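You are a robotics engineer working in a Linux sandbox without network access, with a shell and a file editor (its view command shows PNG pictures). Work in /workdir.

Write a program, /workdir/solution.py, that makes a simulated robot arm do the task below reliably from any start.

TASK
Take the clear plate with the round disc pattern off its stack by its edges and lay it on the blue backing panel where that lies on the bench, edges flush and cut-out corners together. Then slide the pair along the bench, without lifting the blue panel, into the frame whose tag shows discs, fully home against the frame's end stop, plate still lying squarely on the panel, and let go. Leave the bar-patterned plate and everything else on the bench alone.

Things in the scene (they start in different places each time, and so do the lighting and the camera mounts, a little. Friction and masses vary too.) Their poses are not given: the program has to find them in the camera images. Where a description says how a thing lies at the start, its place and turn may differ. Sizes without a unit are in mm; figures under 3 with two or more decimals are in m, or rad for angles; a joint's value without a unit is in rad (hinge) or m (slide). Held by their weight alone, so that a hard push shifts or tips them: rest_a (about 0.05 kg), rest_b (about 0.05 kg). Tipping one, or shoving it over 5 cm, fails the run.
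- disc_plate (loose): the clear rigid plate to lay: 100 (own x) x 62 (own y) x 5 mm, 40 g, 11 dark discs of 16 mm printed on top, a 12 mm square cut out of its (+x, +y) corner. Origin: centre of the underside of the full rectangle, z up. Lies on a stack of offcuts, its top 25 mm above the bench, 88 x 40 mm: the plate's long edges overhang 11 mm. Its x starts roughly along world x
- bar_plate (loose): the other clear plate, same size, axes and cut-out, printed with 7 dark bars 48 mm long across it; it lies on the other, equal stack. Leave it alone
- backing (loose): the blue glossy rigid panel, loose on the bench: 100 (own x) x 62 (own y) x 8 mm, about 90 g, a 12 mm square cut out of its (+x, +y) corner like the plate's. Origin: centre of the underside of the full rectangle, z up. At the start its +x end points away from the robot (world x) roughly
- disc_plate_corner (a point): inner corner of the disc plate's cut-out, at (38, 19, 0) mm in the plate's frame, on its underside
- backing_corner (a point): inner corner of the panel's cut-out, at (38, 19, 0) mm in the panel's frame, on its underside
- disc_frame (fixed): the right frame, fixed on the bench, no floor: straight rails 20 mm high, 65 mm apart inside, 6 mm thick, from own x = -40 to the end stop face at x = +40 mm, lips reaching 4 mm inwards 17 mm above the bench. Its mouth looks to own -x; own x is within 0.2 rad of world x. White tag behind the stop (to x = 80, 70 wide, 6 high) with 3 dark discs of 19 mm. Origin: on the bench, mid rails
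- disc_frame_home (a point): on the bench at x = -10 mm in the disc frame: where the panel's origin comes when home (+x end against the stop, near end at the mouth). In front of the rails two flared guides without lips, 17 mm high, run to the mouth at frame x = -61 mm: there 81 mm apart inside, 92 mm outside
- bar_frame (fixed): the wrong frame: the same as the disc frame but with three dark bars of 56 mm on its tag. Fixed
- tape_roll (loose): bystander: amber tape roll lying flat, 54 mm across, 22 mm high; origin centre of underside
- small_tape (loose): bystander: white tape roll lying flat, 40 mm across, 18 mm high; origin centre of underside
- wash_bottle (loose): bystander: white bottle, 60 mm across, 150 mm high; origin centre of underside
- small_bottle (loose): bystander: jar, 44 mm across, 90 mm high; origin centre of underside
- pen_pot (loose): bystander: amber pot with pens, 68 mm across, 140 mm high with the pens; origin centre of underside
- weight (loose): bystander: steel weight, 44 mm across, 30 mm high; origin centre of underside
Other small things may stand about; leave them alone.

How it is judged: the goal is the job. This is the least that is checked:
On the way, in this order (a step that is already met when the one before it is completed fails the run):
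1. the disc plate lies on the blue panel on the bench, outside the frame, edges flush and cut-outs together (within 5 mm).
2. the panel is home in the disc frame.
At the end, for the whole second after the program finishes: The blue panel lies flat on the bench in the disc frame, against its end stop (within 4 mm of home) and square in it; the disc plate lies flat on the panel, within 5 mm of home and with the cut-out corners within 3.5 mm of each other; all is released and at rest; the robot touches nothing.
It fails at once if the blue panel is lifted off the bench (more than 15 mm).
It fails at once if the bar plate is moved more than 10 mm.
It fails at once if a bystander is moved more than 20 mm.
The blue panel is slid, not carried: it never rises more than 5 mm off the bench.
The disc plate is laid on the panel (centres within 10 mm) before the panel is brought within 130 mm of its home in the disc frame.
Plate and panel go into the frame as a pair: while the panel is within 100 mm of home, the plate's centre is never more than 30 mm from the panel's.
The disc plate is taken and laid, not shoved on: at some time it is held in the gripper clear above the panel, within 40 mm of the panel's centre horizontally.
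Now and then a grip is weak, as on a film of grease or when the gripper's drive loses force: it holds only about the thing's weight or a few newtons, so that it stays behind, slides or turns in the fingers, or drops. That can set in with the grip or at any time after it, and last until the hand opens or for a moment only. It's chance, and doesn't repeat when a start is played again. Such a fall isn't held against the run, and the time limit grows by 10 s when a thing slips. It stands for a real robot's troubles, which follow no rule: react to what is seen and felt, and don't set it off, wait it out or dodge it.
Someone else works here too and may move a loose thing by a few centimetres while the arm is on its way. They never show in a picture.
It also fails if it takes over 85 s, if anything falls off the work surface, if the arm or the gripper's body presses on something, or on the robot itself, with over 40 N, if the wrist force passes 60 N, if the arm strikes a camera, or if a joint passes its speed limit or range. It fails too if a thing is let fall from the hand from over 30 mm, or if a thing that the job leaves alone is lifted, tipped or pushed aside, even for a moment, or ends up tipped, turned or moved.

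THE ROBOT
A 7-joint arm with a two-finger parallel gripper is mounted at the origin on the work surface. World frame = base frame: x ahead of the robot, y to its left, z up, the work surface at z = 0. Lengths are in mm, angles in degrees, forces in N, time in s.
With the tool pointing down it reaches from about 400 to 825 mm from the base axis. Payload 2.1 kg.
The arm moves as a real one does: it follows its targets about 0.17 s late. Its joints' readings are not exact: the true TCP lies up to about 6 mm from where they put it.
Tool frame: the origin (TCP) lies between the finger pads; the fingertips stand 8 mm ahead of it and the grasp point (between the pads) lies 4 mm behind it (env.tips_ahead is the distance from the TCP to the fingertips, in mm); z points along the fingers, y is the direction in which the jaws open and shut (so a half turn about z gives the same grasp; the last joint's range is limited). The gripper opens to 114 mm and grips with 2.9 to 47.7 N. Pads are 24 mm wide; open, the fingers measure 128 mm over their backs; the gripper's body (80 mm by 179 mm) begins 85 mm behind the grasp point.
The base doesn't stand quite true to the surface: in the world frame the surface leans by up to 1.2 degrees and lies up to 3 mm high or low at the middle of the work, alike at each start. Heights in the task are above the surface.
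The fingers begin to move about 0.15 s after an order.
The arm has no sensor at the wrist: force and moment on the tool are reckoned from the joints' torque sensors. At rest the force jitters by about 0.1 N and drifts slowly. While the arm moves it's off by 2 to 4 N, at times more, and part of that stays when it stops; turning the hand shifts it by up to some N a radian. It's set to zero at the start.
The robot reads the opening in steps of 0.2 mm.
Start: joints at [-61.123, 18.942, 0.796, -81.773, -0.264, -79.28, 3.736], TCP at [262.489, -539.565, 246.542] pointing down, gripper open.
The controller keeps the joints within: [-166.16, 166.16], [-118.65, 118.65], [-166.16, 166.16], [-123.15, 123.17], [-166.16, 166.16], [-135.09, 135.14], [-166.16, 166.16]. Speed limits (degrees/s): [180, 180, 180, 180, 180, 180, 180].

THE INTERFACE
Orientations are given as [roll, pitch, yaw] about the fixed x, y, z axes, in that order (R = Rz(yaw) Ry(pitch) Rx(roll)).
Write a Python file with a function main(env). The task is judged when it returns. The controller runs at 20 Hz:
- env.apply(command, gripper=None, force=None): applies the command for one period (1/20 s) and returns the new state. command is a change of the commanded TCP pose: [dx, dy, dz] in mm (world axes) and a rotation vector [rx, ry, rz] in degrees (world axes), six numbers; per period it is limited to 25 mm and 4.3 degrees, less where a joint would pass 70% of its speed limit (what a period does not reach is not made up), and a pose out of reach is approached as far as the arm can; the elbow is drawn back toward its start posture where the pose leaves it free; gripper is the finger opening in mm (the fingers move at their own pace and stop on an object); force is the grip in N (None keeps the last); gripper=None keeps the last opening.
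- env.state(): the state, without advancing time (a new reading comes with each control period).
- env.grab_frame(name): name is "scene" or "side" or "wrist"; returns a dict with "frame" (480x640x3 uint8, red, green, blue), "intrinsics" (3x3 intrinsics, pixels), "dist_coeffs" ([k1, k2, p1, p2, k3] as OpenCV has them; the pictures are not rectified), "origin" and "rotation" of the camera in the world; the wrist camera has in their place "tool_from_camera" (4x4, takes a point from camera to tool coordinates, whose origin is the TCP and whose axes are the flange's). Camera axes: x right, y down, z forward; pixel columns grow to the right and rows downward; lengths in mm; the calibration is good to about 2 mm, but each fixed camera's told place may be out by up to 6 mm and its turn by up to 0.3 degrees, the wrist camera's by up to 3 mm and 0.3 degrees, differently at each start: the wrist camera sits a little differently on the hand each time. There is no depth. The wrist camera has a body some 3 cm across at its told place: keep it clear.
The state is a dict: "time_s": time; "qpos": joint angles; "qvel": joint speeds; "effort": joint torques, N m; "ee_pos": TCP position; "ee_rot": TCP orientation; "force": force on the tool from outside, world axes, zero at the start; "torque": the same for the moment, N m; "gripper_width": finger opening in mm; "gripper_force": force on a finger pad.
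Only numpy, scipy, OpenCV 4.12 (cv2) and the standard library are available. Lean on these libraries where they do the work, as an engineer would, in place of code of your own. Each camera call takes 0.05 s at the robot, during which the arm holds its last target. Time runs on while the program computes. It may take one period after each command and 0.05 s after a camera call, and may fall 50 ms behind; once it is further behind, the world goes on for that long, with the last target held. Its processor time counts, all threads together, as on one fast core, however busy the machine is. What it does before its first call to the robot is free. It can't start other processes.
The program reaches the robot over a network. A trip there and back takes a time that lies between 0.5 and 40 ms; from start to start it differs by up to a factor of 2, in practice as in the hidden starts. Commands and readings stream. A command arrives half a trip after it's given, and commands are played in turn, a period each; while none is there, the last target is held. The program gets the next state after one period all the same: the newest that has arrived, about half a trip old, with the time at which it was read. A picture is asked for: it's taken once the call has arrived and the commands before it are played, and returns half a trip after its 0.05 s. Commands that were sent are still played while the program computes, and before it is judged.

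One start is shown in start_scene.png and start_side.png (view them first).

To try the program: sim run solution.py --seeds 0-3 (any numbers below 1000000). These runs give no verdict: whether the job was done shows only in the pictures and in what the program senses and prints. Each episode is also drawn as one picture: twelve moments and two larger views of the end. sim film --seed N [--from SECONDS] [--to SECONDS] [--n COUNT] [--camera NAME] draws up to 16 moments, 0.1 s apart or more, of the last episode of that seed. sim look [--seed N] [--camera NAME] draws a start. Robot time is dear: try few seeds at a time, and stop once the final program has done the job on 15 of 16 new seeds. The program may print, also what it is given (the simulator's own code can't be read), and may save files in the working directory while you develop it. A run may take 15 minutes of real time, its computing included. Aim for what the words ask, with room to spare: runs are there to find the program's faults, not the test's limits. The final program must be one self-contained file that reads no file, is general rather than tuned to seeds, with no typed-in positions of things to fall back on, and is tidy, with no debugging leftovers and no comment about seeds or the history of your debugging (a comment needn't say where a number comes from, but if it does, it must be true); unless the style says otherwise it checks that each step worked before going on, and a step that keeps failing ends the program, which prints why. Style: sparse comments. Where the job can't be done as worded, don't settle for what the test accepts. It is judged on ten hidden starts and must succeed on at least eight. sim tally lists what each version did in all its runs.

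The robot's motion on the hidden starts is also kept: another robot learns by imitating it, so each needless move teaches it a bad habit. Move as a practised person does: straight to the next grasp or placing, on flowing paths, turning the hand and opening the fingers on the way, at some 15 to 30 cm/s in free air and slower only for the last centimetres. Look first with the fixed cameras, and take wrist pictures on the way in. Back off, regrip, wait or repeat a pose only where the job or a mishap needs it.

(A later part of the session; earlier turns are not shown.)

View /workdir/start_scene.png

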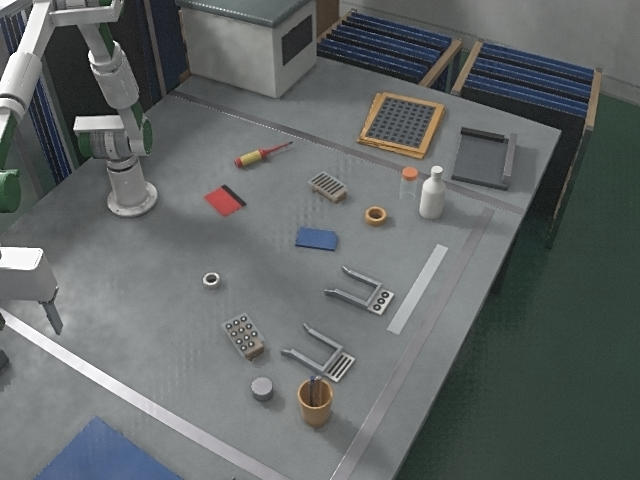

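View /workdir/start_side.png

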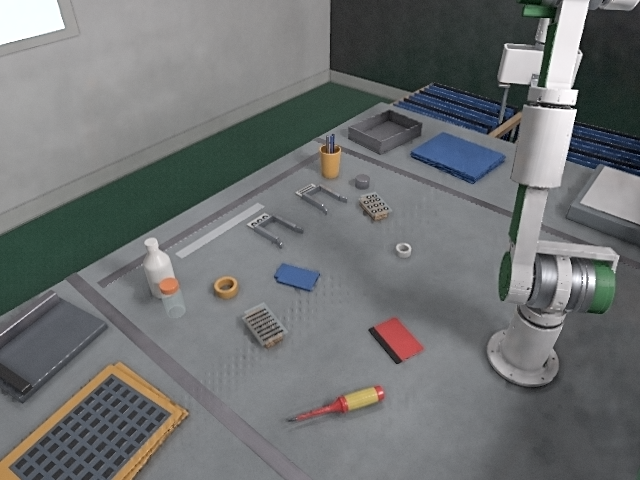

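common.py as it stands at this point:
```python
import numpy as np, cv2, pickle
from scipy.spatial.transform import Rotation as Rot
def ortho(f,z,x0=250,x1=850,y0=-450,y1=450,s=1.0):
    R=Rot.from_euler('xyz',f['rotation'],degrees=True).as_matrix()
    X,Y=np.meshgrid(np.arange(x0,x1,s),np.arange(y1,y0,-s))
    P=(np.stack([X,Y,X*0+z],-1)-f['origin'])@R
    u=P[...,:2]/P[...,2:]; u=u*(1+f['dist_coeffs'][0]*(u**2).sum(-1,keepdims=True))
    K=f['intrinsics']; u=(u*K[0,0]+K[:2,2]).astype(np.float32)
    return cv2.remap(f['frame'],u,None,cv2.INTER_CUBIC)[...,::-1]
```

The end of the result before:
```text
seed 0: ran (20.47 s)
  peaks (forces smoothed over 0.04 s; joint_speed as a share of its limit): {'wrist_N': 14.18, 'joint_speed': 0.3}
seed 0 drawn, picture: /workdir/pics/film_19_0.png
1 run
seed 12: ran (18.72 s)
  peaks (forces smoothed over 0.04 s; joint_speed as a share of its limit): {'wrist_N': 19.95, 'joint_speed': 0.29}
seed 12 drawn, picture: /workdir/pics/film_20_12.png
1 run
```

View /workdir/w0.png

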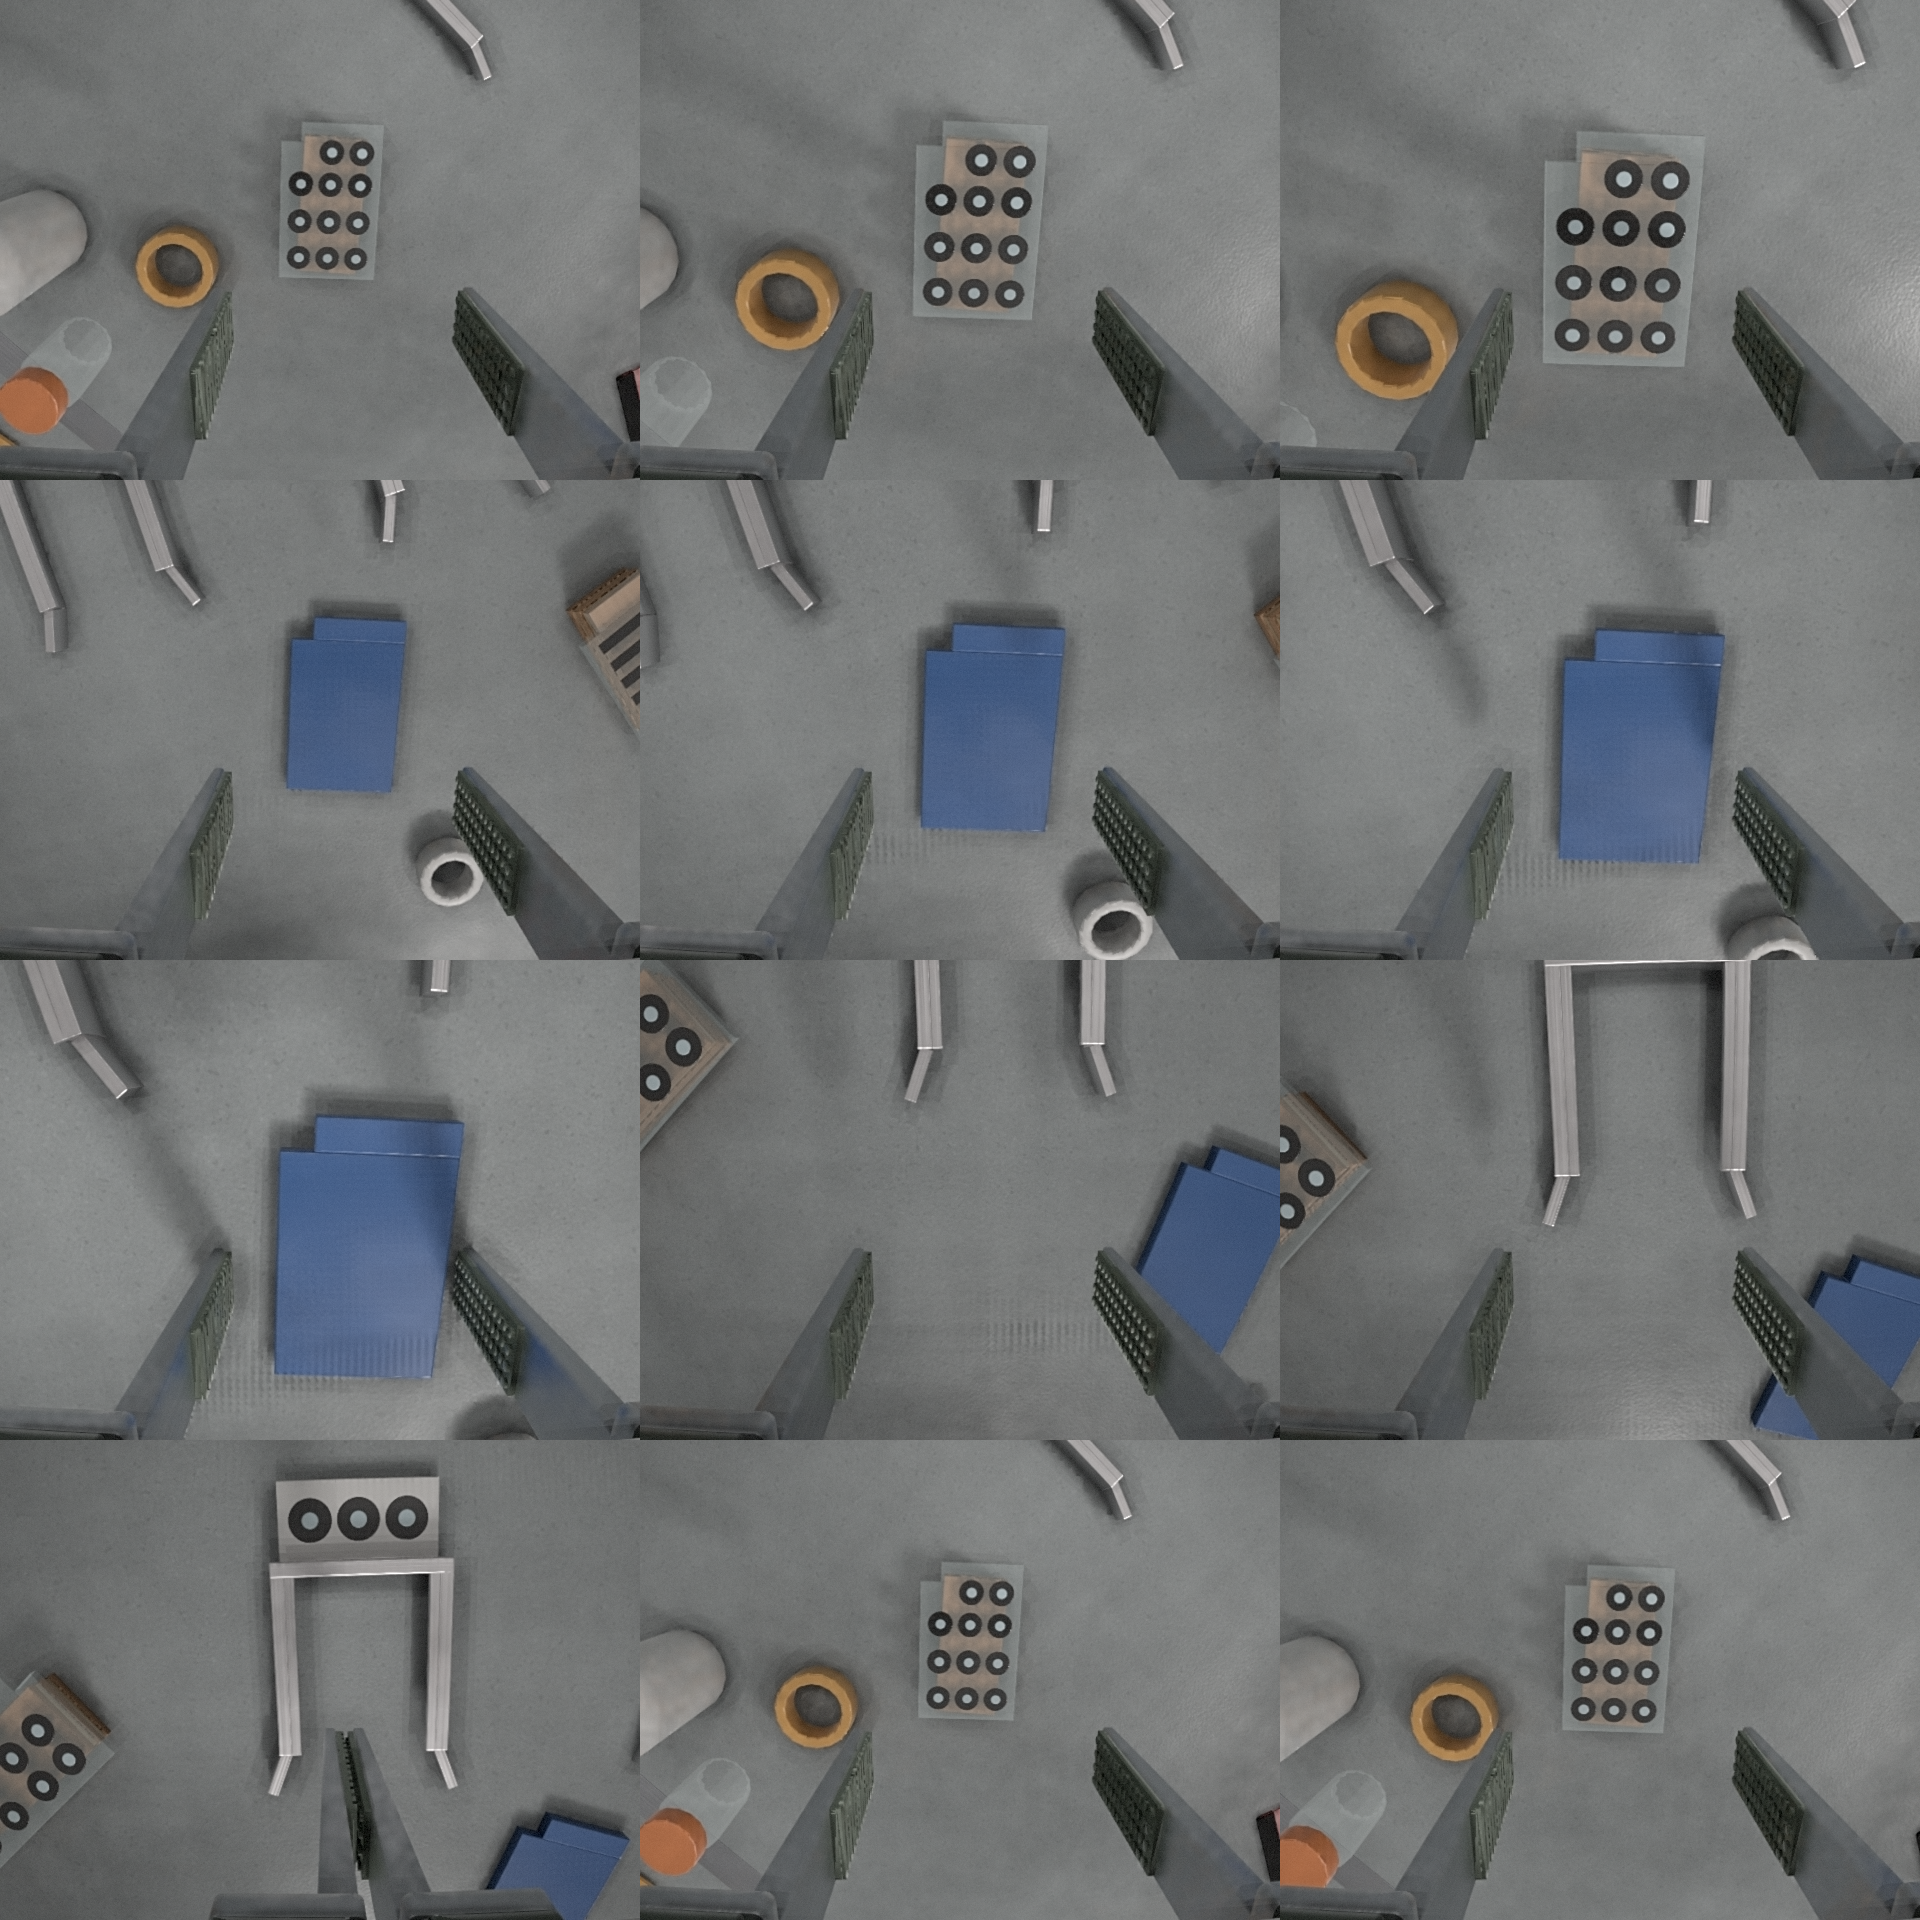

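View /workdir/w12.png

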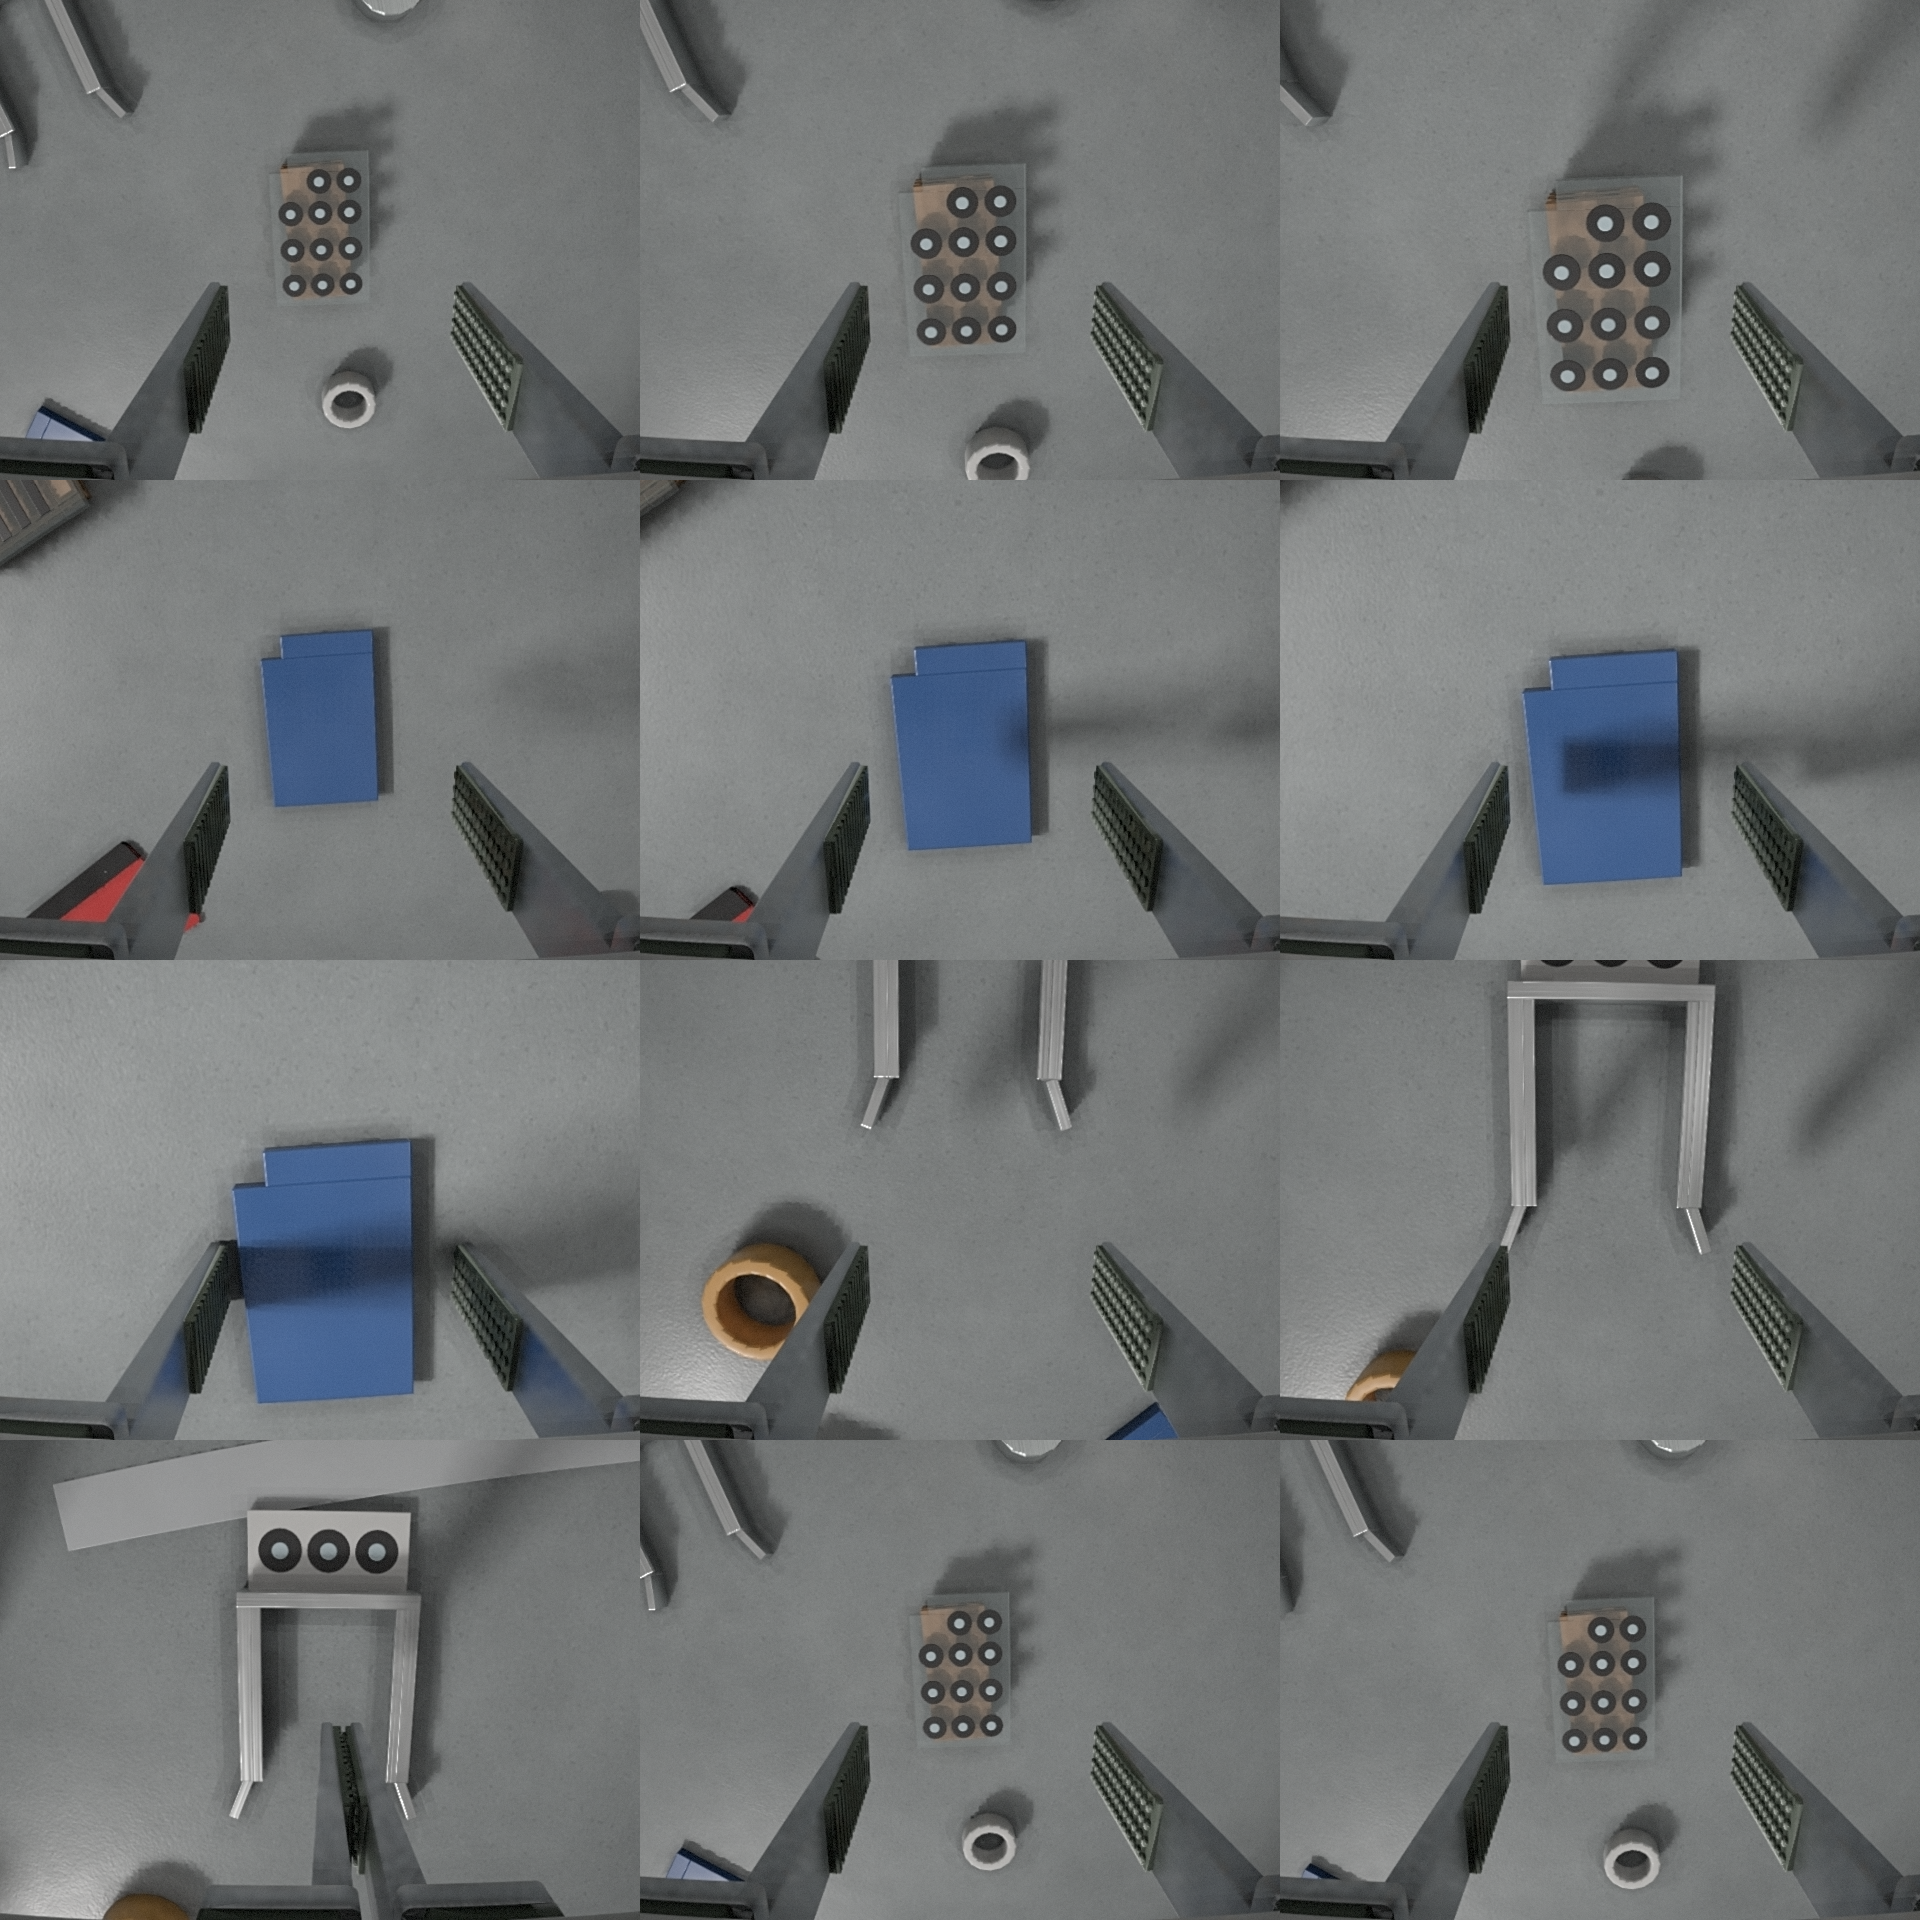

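```bash
cd /workdir; python3 -c "import matplotlib; print(matplotlib.__version__)"; python3 - <<'E'
from common import *
np.set_printoptions(precision=2,suppress=True,linewidth=200)
for sd in (0,12):
    log,pics=pickle.load(open(f'data/p1_{sd}.pkl','rb'))
    for t,f,a,b,n in pics:
        print(t,n,round(a['time_s'],3),round(b['time_s'],3),log[n-1][0],b['ee_pos']-log[n-1][0][:3],b['ee_rot'],b['force'],b['gripper_width'], a['ee_pos']-b['ee_pos'])
    n=[p[4] for p in pics if p[0]=='touch'][0]
    for c,s in log[n-24:n+6]: print(round(s['time_s'],2),c[2].round(2),s['ee_pos'],s['force'])
    if sd==0:
      for c,s in log[:112:2]: print(round(s['time_s'],2),c,s['ee_pos']-c[:3],s['ee_rot'],s['force'],s['gripper_width'])
print(pics[0][1].keys())
E
```

```text
plate170 105 5.308 5.375 [542.8 210.  170.  -45. ] [-2.09 -1.82  2.04] [179.99  -0.02 -45.19] [-4.   -0.63 -0.35] 84.048 [ 0.01 -0.04  0.01]
mov 108 5.525 5.592 [542.8  210.   151.85 -45.  ] [-1.68 -1.76 16.23] [179.94  -0.02 -45.19] [-4.65 -0.18  0.78] 84.048 [-0.56 -0.13  3.08]
mov 111 5.742 5.808 [542.8  210.   118.15 -45.  ] [-0.23 -0.59 23.65] [-179.74   -0.03  -45.18] [-3.55  1.75 -0.38] 84.048 [ 0.74  0.08 11.34]
mov 114 5.958 6.025 [542.8 210.  100.  -45. ] [-1.43 -1.07 12.84] [-179.93    0.02  -45.16] [-3.82  1.42 -0.33] 84.048 [ 0.09 -0.01  8.19]
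plate100 122 6.425 6.492 [542.8 210.  100.  -45. ] [-3.47  0.45  1.62] [179.96   0.03 -44.92] [-2.87  0.65  0.21] 84.048 [0.23 0.67 0.36]
plate55 144 7.592 7.658 [542.8 210.   55.  -45. ] [-2.77 -1.78  1.67] [179.94   0.01 -45.15] [-1.91  0.64 -0.33] 84.048 [0.27 0.14 0.22]
panel110 196 10.258 10.325 [458.  -65.2 110.  -15. ] [-1.78 -1.17  2.27] [-179.99   -0.04  -15.04] [-7.07 -0.8   0.27] 84.048 [0.12 0.11 0.07]
mov 199 10.475 10.542 [458.   -65.2   97.04 -15.  ] [-1.21 -1.43 12.23] [-179.94   -0.25  -15.1 ] [-7.43 -1.21  0.62] 84.048 [-0.44  0.07  2.47]
mov 202 10.692 10.75 [458.   -65.2   72.96 -15.  ] [-1.33 -1.67 18.62] [-179.96   -0.19  -15.16] [-7.99 -1.42  0.39] 84.048 [-0.46  0.14  7.01]
mov 205 10.9 10.967 [458.  -65.2  60.  -15. ] [-2.19 -2.26  9.79] [179.99  -0.03 -15.24] [-6.83 -1.21 -0.53] 84.048 [-0.26  0.22  5.94]
panel60 213 11.367 11.433 [458.  -65.2  60.  -15. ] [-2.05 -1.92  2.16] [-180.     -0.03  -15.2 ] [-8.7  -1.6  -0.74] 84.048 [ 0.   -0.05  0.06]
panel30 230 12.283 12.35 [458.  -65.2  30.  -15. ] [-1.94 -1.25  2.12] [-179.99   -0.02  -15.12] [-7.69 -1.19  0.01] 84.048 [-0.02 -0.02  0.06]
touch 296 15.65 15.717 [458.  -65.2   1.  -15. ] [-2.12 -1.53  4.55] [179.95   0.05 -15.19] [-8.73 -1.74 14.67] 84.048 [0.01 0.01 0.  ]
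fr120 327 17.267 17.333 [477.2  42.   60.    0. ] [-2.09 -1.38  2.05] [179.98  -0.01  -0.09] [-9.47 -3.79 -0.45] 84.048 [0.   0.17 0.05]
fr70 344 18.183 18.242 [527.2  42.   45.    0. ] [-1.89 -1.64  2.05] [-179.96   -0.05   -0.17] [-9.76 -3.61 -0.29] 84.048 [-0.06 -0.39  0.01]
fr20 361 19.092 19.158 [577.2  42.   60.    0. ] [-2.22 -1.5   1.94] [179.99  -0.02  -0.14] [-8.83 -3.87 -0.82] 0.408 [-0.12 -0.   -0.05]
14.5 8.5 [455.89 -66.81  12.24] [-7.91 -1.47  0.81]
14.55 8.0 [455.89 -66.8   11.74] [-8.33 -1.88  0.55]
14.6 7.5 [455.88 -66.8   11.24] [-7.9  -1.86  0.3 ]
14.65 7.0 [455.9  -66.78  10.74] [-7.78 -1.92 -0.27]
14.7 6.5 [455.89 -66.79  10.24] [-7.73 -1.68 -0.14]
14.75 6.0 [455.9  -66.78   9.75] [-7.97 -1.76 -0.29]
14.8 5.5 [455.89 -66.78   9.24] [-7.64 -1.73 -0.16]
14.85 5.0 [455.9  -66.75   8.75] [-7.57 -1.85  0.02]
14.9 4.5 [455.89 -66.75   8.25] [-7.48 -1.91  0.15]
14.95 4.0 [455.89 -66.76   7.74] [-7.47 -1.6  -0.12]
15.0 3.5 [455.9  -66.76   7.24] [-7.77 -1.52 -0.11]
15.05 3.0 [455.88 -66.75   6.74] [-7.68 -1.89  0.57]
15.1 2.5 [455.91 -66.74   6.25] [-7.78 -1.46  0.62]
15.15 2.0 [455.89 -66.75   5.75] [-8.66 -1.68  0.92]
15.2 1.5 [455.91 -66.74   5.66] [-8.33 -1.95  5.52]
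15.25 1.0 [455.88 -66.73   5.61] [-8.24 -1.69  9.25]
15.3 1.0 [455.88 -66.72   5.59] [-8.08 -1.89 11.15]
15.35 1.0 [455.88 -66.73   5.57] [-8.25 -1.91 12.96]
15.4 1.0 [455.88 -66.73   5.56] [-8.33 -1.81 13.57]
15.45 1.0 [455.89 -66.73   5.56] [-8.48 -1.7  14.25]
15.5 1.0 [455.88 -66.72   5.56] [-8.64 -1.93 14.4 ]
15.55 1.0 [455.88 -66.73   5.55] [-8.85 -1.99 14.46]
15.6 1.0 [455.9  -66.73   5.56] [-8.93 -2.1  14.79]
15.65 1.0 [455.89 -66.72   5.55] [-8.75 -1.95 14.65]
15.77 3.02 [455.88 -66.73   5.55] [-8.81 -1.91 14.86]
15.82 8.45 [455.89 -66.72   5.56] [-8.88 -1.84 14.75]
15.87 16.3 [455.89 -66.73   5.6 ] [-8.25 -1.82 10.85]
15.92 25.6 [455.69 -66.63   5.99] [-6.42 -1.19 -1.32]
15.97 35.4 [452.72 -66.68   8.67] [-6.89 -0.76 -1.7 ]
16.02 44.7 [449.77 -66.53  14.33] [-7.84 -1.55 -1.57]
0.11 [ 264.68 -537.79  244.51  -63.89] [-0.01 -0.21  0.04] [-179.94    0.05  -63.89] [ 0.18 -0.04  0.07] 113.62799999999999
0.21 [ 265.38 -535.93  244.33  -63.85] [-0.71 -2.05  0.26] [-179.94    0.04  -63.89] [-0.15 -0.08 -0.07] 113.62799999999999
0.31 [ 266.73 -532.27  243.96  -63.75] [-1.94 -5.61  1.55] [-179.94   -0.05  -63.88] [-0.48 -1.23 -0.27] 107.1
0.41 [ 268.73 -526.91  243.43  -63.62] [-4.23 -9.1   2.65] [-179.96   -0.05  -63.94] [-0.45 -1.34  0.05] 94.452
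0.51 [ 271.33 -519.91  242.73  -63.44] [ -6.97 -12.71   3.07] [-179.98   -0.04  -64.  ] [-0.58 -1.16 -1.01] 85.476
0.61 [ 274.52 -511.35  241.88  -63.23] [ -8.1  -15.42   3.38] [-180.     -0.04  -63.86] [ 0.21 -0.94 -0.48] 84.252
0.71 [ 278.25 -501.32  240.88  -62.97] [ -8.99 -17.91   3.69] [179.98  -0.03 -63.65] [-1.24 -0.47 -0.54] 84.048
0.81 [ 282.49 -489.9   239.74  -62.68] [ -9.97 -20.36   3.99] [179.97  -0.02 -63.44] [-0.58 -0.69 -0.05] 84.048
0.91 [ 287.23 -477.16  238.47  -62.36] [-10.7  -22.65   4.25] [179.98  -0.02 -63.17] [-0.77 -0.81 -0.74] 84.048
1.01 [ 292.43 -463.17  237.08  -62.01] [-10.97 -24.63   4.46] [180.    -0.02 -62.82] [-0.37 -0.3  -0.8 ] 84.048
1.11 [ 298.07 -448.03  235.57  -61.63] [-11.4  -26.6    4.69] [-180.     -0.02  -62.45] [-0.65 -0.27 -1.43] 84.048
1.21 [ 304.1  -431.81  233.95  -61.22] [-11.91 -28.48   4.9 ] [-180.     -0.02  -62.08] [-0.22 -0.36 -0.51] 84.048
1.31 [ 310.51 -414.58  232.24  -60.78] [-12.49 -30.28   5.08] [-179.99   -0.02  -61.7 ] [-1.9  -0.02 -0.12] 84.048
1.41 [ 317.26 -396.43  230.43  -60.32] [-13.06 -31.97   5.25] [-179.99   -0.02  -61.31] [-0.74  0.84 -0.76] 84.048
1.51 [ 324.33 -377.43  228.53  -59.84] [-13.59 -33.53   5.42] [-179.99   -0.02  -60.89] [-0.59 -0.11 -0.56] 84.048
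1.61 [ 331.68 -357.66  226.56  -59.34] [-14.07 -34.96   5.56] [-179.99   -0.02  -60.4 ] [-0.65 -0.17 -1.05] 84.048
1.71 [ 339.28 -337.21  224.53  -58.83] [-14.51 -36.25   5.68] [-179.99   -0.02  -59.89] [-1.45 -0.66 -0.43] 84.048
1.81 [ 347.12 -316.14  222.43  -58.29] [-14.95 -37.45   5.81] [-180.     -0.02  -59.38] [-0.96 -0.85 -0.41] 84.048
1.91 [ 355.15 -294.55  220.28  -57.75] [-15.39 -38.6    5.97] [179.98  -0.04 -58.86] [-1.1  -0.66 -0.95] 84.048
2.01 [ 363.35 -272.5   218.08  -57.19] [-15.8  -39.63   6.09] [179.96  -0.05 -58.31] [-2.3  -0.18 -0.62] 84.048
2.11 [ 371.69 -250.08  215.84  -56.62] [-16.05 -40.38   6.2 ] [179.96  -0.06 -57.76] [-1.52  0.2  -1.35] 84.048
2.21 [ 380.14 -227.36  213.58  -56.05] [-16.26 -41.01   6.29] [179.96  -0.07 -57.2 ] [-3.55  0.6  -0.37] 84.048
2.31 [ 388.67 -204.43  211.3   -55.47] [-16.42 -41.52   6.36] [179.97  -0.07 -56.63] [-0.86 -0.07 -0.01] 84.048
2.41 [ 397.25 -181.36  209.    -54.89] [-16.55 -41.89   6.4 ] [179.97  -0.08 -56.06] [-2.1  -0.32 -0.89] 84.048
2.51 [ 405.85 -158.23  206.69  -54.3 ] [-16.62 -42.13   6.43] [179.97  -0.09 -55.48] [-2.09 -1.07 -0.7 ] 84.048
2.61 [ 414.44 -135.12  204.39  -53.72] [-16.65 -42.23   6.44] [179.97  -0.09 -54.89] [-1.52 -0.63 -0.53] 84.048
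2.71 [ 423.   -112.11  202.1   -53.14] [-16.64 -42.18   6.43] [179.97  -0.09 -54.31] [-1.98 -0.33 -1.34] 84.048
2.81 [431.49 -89.28 199.82 -52.56] [-16.61 -42.01   6.62] [179.99  -0.12 -53.72] [-2.48 -0.79 -1.14] 84.048
2.91 [439.89 -66.7  197.57 -51.99] [-16.39 -41.47   7.63] [-179.92   -0.22  -53.15] [-1.44 -0.91 -0.44] 84.048
3.01 [448.16 -44.45 195.36 -51.43] [-16.59 -40.61   7.54] [-179.9    -0.21  -52.56] [-3.17 -0.52 -0.84] 84.048
3.11 [456.28 -22.62 193.18 -50.88] [-18.16 -39.69   6.09] [179.95  -0.07 -51.96] [-1.93  0.17 -1.08] 84.048
3.21 [464.22  -1.28 191.05 -50.34] [-18.78 -38.95   5.5 ] [179.86  -0.01 -51.38] [-2.67 -0.58 -0.77] 84.048
3.31 [471.94  19.48 188.98 -49.81] [-18.29 -38.17   5.45] [179.89  -0.04 -50.83] [-2.69 -0.73 -1.48] 84.048
3.41 [479.43  39.6  186.98 -49.31] [-17.99 -37.27   5.36] [179.88  -0.05 -50.3 ] [-3.94  0.07 -0.85] 84.048
3.51 [486.64  59.   185.05 -48.82] [-17.6  -36.16   5.3 ] [179.89  -0.05 -49.77] [-2.58  0.51 -0.9 ] 84.048
3.61 [493.55  77.58 183.19 -48.35] [-17.17 -34.91   5.22] [179.89  -0.06 -49.27] [-3.18 -0.96 -2.16] 84.048
3.71 [500.13  95.28 181.43 -47.9 ] [-16.69 -33.51   5.11] [179.89  -0.06 -48.78] [-2.67 -0.48 -0.57] 84.048
3.81 [506.36 112.02 179.76 -47.48] [-16.14 -31.98   4.99] [179.89  -0.06 -48.32] [-2.94 -0.94 -0.86] 84.048
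3.91 [512.2  127.71 178.2  -47.08] [-15.53 -30.57   4.84] [179.89  -0.07 -47.91] [-2.79  0.31 -0.81] 84.048
4.01 [517.62 142.28 176.75 -46.71] [-14.65 -29.48   4.66] [179.91  -0.1  -47.59] [-3.05  0.58 -0.56] 84.048
4.11 [522.59 155.66 175.42 -46.37] [-12.93 -28.32   4.64] [179.95  -0.11 -47.3 ] [-2.89 -0.54 -0.14] 84.048
4.21 [527.09 167.75 174.21 -46.07] [-11.16 -26.17   4.47] [179.98  -0.08 -46.97] [-2.51  0.17 -0.84] 84.048
4.31 [531.08 178.49 173.14 -45.8 ] [ -9.93 -22.59   4.14] [-180.     -0.03  -46.52] [-3.12 -0.4  -1.94] 84.048
4.41 [534.54 187.79 172.21 -45.56] [ -9.25 -18.26   3.81] [-179.99    0.01  -46.04] [-3.93  0.31 -1.28] 84.048
4.51 [537.44 195.57 171.44 -45.36] [ -8.53 -14.37   3.5 ] [-179.98    0.03  -45.64] [-3.47 -0.81  0.06] 84.048
4.61 [539.74 201.77 170.82 -45.21] [ -7.35 -12.23   3.21] [-179.99    0.03  -45.48] [-4.61  0.3  -0.35] 84.048
4.71 [541.42 206.29 170.37 -45.09] [ -5.79 -11.28   2.92] [179.98  -0.01 -45.48] [-3.59 -0.15  0.47] 84.048
4.81 [542.45 209.06 170.09 -45.02] [-4.27 -9.38  2.61] [179.99  -0.01 -45.46] [-4.08 -0.34 -0.59] 84.048
4.91 [542.8 210.  170.  -45. ] [-2.97 -6.54  2.34] [179.98  -0.04 -45.36] [-3.57 -0.24 -0.97] 84.048
5.01 [542.8 210.  170.  -45. ] [-2.24 -3.84  2.13] [179.98  -0.05 -45.26] [-4.1  -0.26 -1.28] 84.048
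5.11 [542.8 210.  170.  -45. ] [-2.1  -2.47  2.07] [179.99  -0.03 -45.24] [-4.05 -0.57 -0.44] 84.048
5.21 [542.8 210.  170.  -45. ] [-2.04 -2.03  2.07] [179.99  -0.03 -45.21] [-4.22 -0.91 -0.32] 84.048
5.31 [542.8 210.  170.  -45. ] [-2.08 -1.85  2.05] [179.99  -0.02 -45.19] [-3.92 -0.86 -0.48] 84.048
5.47 [542.8  210.   161.17 -45.  ] [-2.17 -1.83 10.73] [179.97  -0.01 -45.18] [-3.97 -0.68 -0.07] 84.048
5.64 [542.8  210.   140.81 -45.  ] [-0.75 -1.15 22.71] [-179.89   -0.04  -45.19] [-3.89  0.42 -0.47] 84.048
5.74 [542.8  210.   118.15 -45.  ] [ 0.51 -0.5  34.99] [-179.64   -0.11  -45.2 ] [-2.76  0.58  1.9 ] 84.048
plate170 60 3.058 3.125 [ 522. -198.  170.  -25.] [-2.24 -1.81  2.02] [179.98  -0.01 -25.18] [-0.11 -1.18  0.25] 84.048 [-0.05 -0.06 -0.01]
mov 63 3.275 3.342 [ 522.   -198.    151.85  -25.  ] [-0.16 -2.39 15.52] [-179.98   -0.25  -25.18] [-1.3  -1.21  1.36] 84.048 [-1.49  0.49  3.64]
mov 66 3.492 3.55 [ 522.   -198.    118.15  -25.  ] [-0.58 -1.75 23.6 ] [-179.92   -0.15  -25.16] [-0.94  0.42  0.36] 84.048 [-0.06 -0.23 10.01]
mov 69 3.7 3.758 [ 522. -198.  100.  -25.] [-1.32 -1.6  13.06] [-179.95   -0.05  -25.16] [-1.   -0.62 -0.56] 84.048 [ 0.34 -0.11  7.29]
plate100 77 4.158 4.225 [ 522. -198.  100.  -25.] [-2.43 -1.5   1.92] [179.98   0.01 -25.16] [-1.13 -0.65  0.19] 84.048 [ 0.28 -0.12  0.27]
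plate55 99 5.325 5.392 [ 522. -198.   55.  -25.] [-2.57 -1.37  1.8 ] [179.99   0.03 -25.15] [-0.59 -0.92  0.83] 84.048 [ 0.22 -0.08  0.19]
panel110 150 7.942 8.0 [421.2  66.  110.   30. ] [-3.39 -2.08  1.99] [179.98   0.02  29.86] [ 1.64 -1.9   0.91] 84.048 [0.42 0.15 0.28]
mov 153 8.15 8.217 [421.2   66.    97.04  30.  ] [-1.96 -1.58 10.95] [180.    -0.04  29.84] [ 0.91 -0.74  0.04] 84.048 [-1.32 -0.46  2.5 ]
mov 156 8.367 8.433 [421.2   66.    72.96  30.  ] [-0.59 -1.04 16.38] [179.99  -0.18  29.85] [ 1.04 -1.05  1.06] 84.048 [0.57 0.15 8.36]
mov 159 8.583 8.642 [421.2  66.   60.   30. ] [-1.57 -2.19  9.62] [-179.99   -0.03   29.72] [ 1.64 -0.4   1.22] 84.048 [-0.1   0.26  4.98]
panel60 167 9.042 9.1 [421.2  66.   60.   30. ] [-2.87 -1.81  1.63] [-179.99    0.06   29.84] [ 1.04 -0.62  2.22] 84.048 [ 0.32 -0.    0.21]
panel30 184 9.95 10.017 [421.2  66.   30.   30. ] [-2.33 -1.57  1.98] [-180.      0.01   29.85] [ 0.46 -0.88  0.98] 84.048 [0.17 0.05 0.14]
touch 252 13.417 13.483 [421.2  66.    0.   30. ] [-2.11 -1.49  5.01] [179.82   0.16  29.8 ] [-2.23  1.99 20.42] 84.048 [0.01 0.01 0.  ]
fr120 293 15.533 15.592 [595.82 155.64  60.   -10.  ] [-2.45 -1.22  2.01] [180.    -0.01 -10.19] [-0.71 -0.27  0.24] 84.048 [-0.13  0.1   0.18]
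fr70 310 16.442 16.508 [645.06 146.96  45.   -10.  ] [-2.02 -1.42  1.96] [-179.98   -0.03  -10.13] [-0.26 -1.07  0.95] 84.048 [-0.05 -0.18  0.11]
fr20 327 17.358 17.425 [694.3  138.27  60.   -10.  ] [-2.23 -1.27  1.85] [-179.99   -0.01  -10.12] [-1.61 -1.21 -1.25] 0.408 [-0.03 -0.06  0.06]
12.27 7.5 [419.09  64.49  11.15] [ 1.31 -1.43  0.8 ]
12.32 7.0 [419.1   64.48  10.65] [ 1.44 -1.3   0.79]
12.37 6.5 [419.11  64.48  10.16] [ 1.09 -1.34  0.45]
12.42 6.0 [419.1   64.48   9.66] [ 0.66 -1.    0.57]
12.47 5.5 [419.11  64.48   9.15] [ 0.75 -0.83  0.94]
12.52 5.0 [419.1   64.48   8.66] [ 1.09 -1.24  0.78]
12.57 4.5 [419.09  64.49   8.15] [ 0.69 -1.11  0.66]
12.62 4.0 [419.1   64.48   7.66] [ 0.63 -0.41  0.42]
12.67 3.5 [419.09  64.47   7.15] [ 0.55 -0.33  0.61]
12.72 3.0 [419.1   64.47   6.66] [0.11 0.02 0.29]
12.77 2.5 [419.1   64.47   6.16] [ 0.45 -0.02  0.95]
12.82 2.0 [419.1   64.48   5.65] [ 0.46 -0.13  0.36]
12.87 1.5 [419.06  64.48   5.37] [0.55 0.19 3.09]
12.92 1.0 [419.16  64.54   5.24] [-0.06  0.35  8.83]
12.97 0.5 [419.16  64.55   5.16] [0.18 0.89 8.58]
13.02 0.0 [419.1   64.51   5.09] [ 0.01  1.57 13.48]
13.07 0.0 [419.09  64.5    5.05] [-0.01  1.84 15.55]
13.12 0.0 [419.09  64.51   5.04] [-0.95  1.86 17.95]
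13.17 0.0 [419.09  64.51   5.02] [-1.48  1.93 19.32]
13.22 0.0 [419.09  64.5    5.02] [-1.96  1.94 19.73]
13.27 0.0 [419.1   64.51   5.02] [-1.93  1.83 20.38]
13.32 0.0 [419.09  64.51   5.01] [-2.06  2.09 20.35]
13.37 0.0 [419.1   64.51   5.02] [-1.98  1.84 20.52]
13.42 0.0 [419.1   64.52   5.01] [-2.09  2.02 20.31]
13.53 2.06 [419.1   64.51   5.02] [-1.97  1.83 20.47]
13.58 7.57 [419.1   64.52   5.02] [-2.08  1.87 19.63]
13.63 15.56 [419.1   64.51   5.12] [-0.14  1.19 10.12]
13.68 25.02 [418.65  65.59   5.74] [ 1.99  1.68 -1.47]
13.73 34.98 [415.72  64.16   8.97] [ 0.88 -0.14 -0.87]
13.78 44.44 [413.08  62.96  15.07] [ 0.86 -0.33 -1.24]
dict_keys(['frame', 'intrinsics', 'dist_coeffs', 'tool_from_camera'])
Traceback (most recent call last):
  File "<string>", line 1, in <module>
    import matplotlib; print(matplotlib.__version__)
    ^^^^^^^^^^^^^^^^^
ModuleNotFoundError: No module named 'matplotlib'
```

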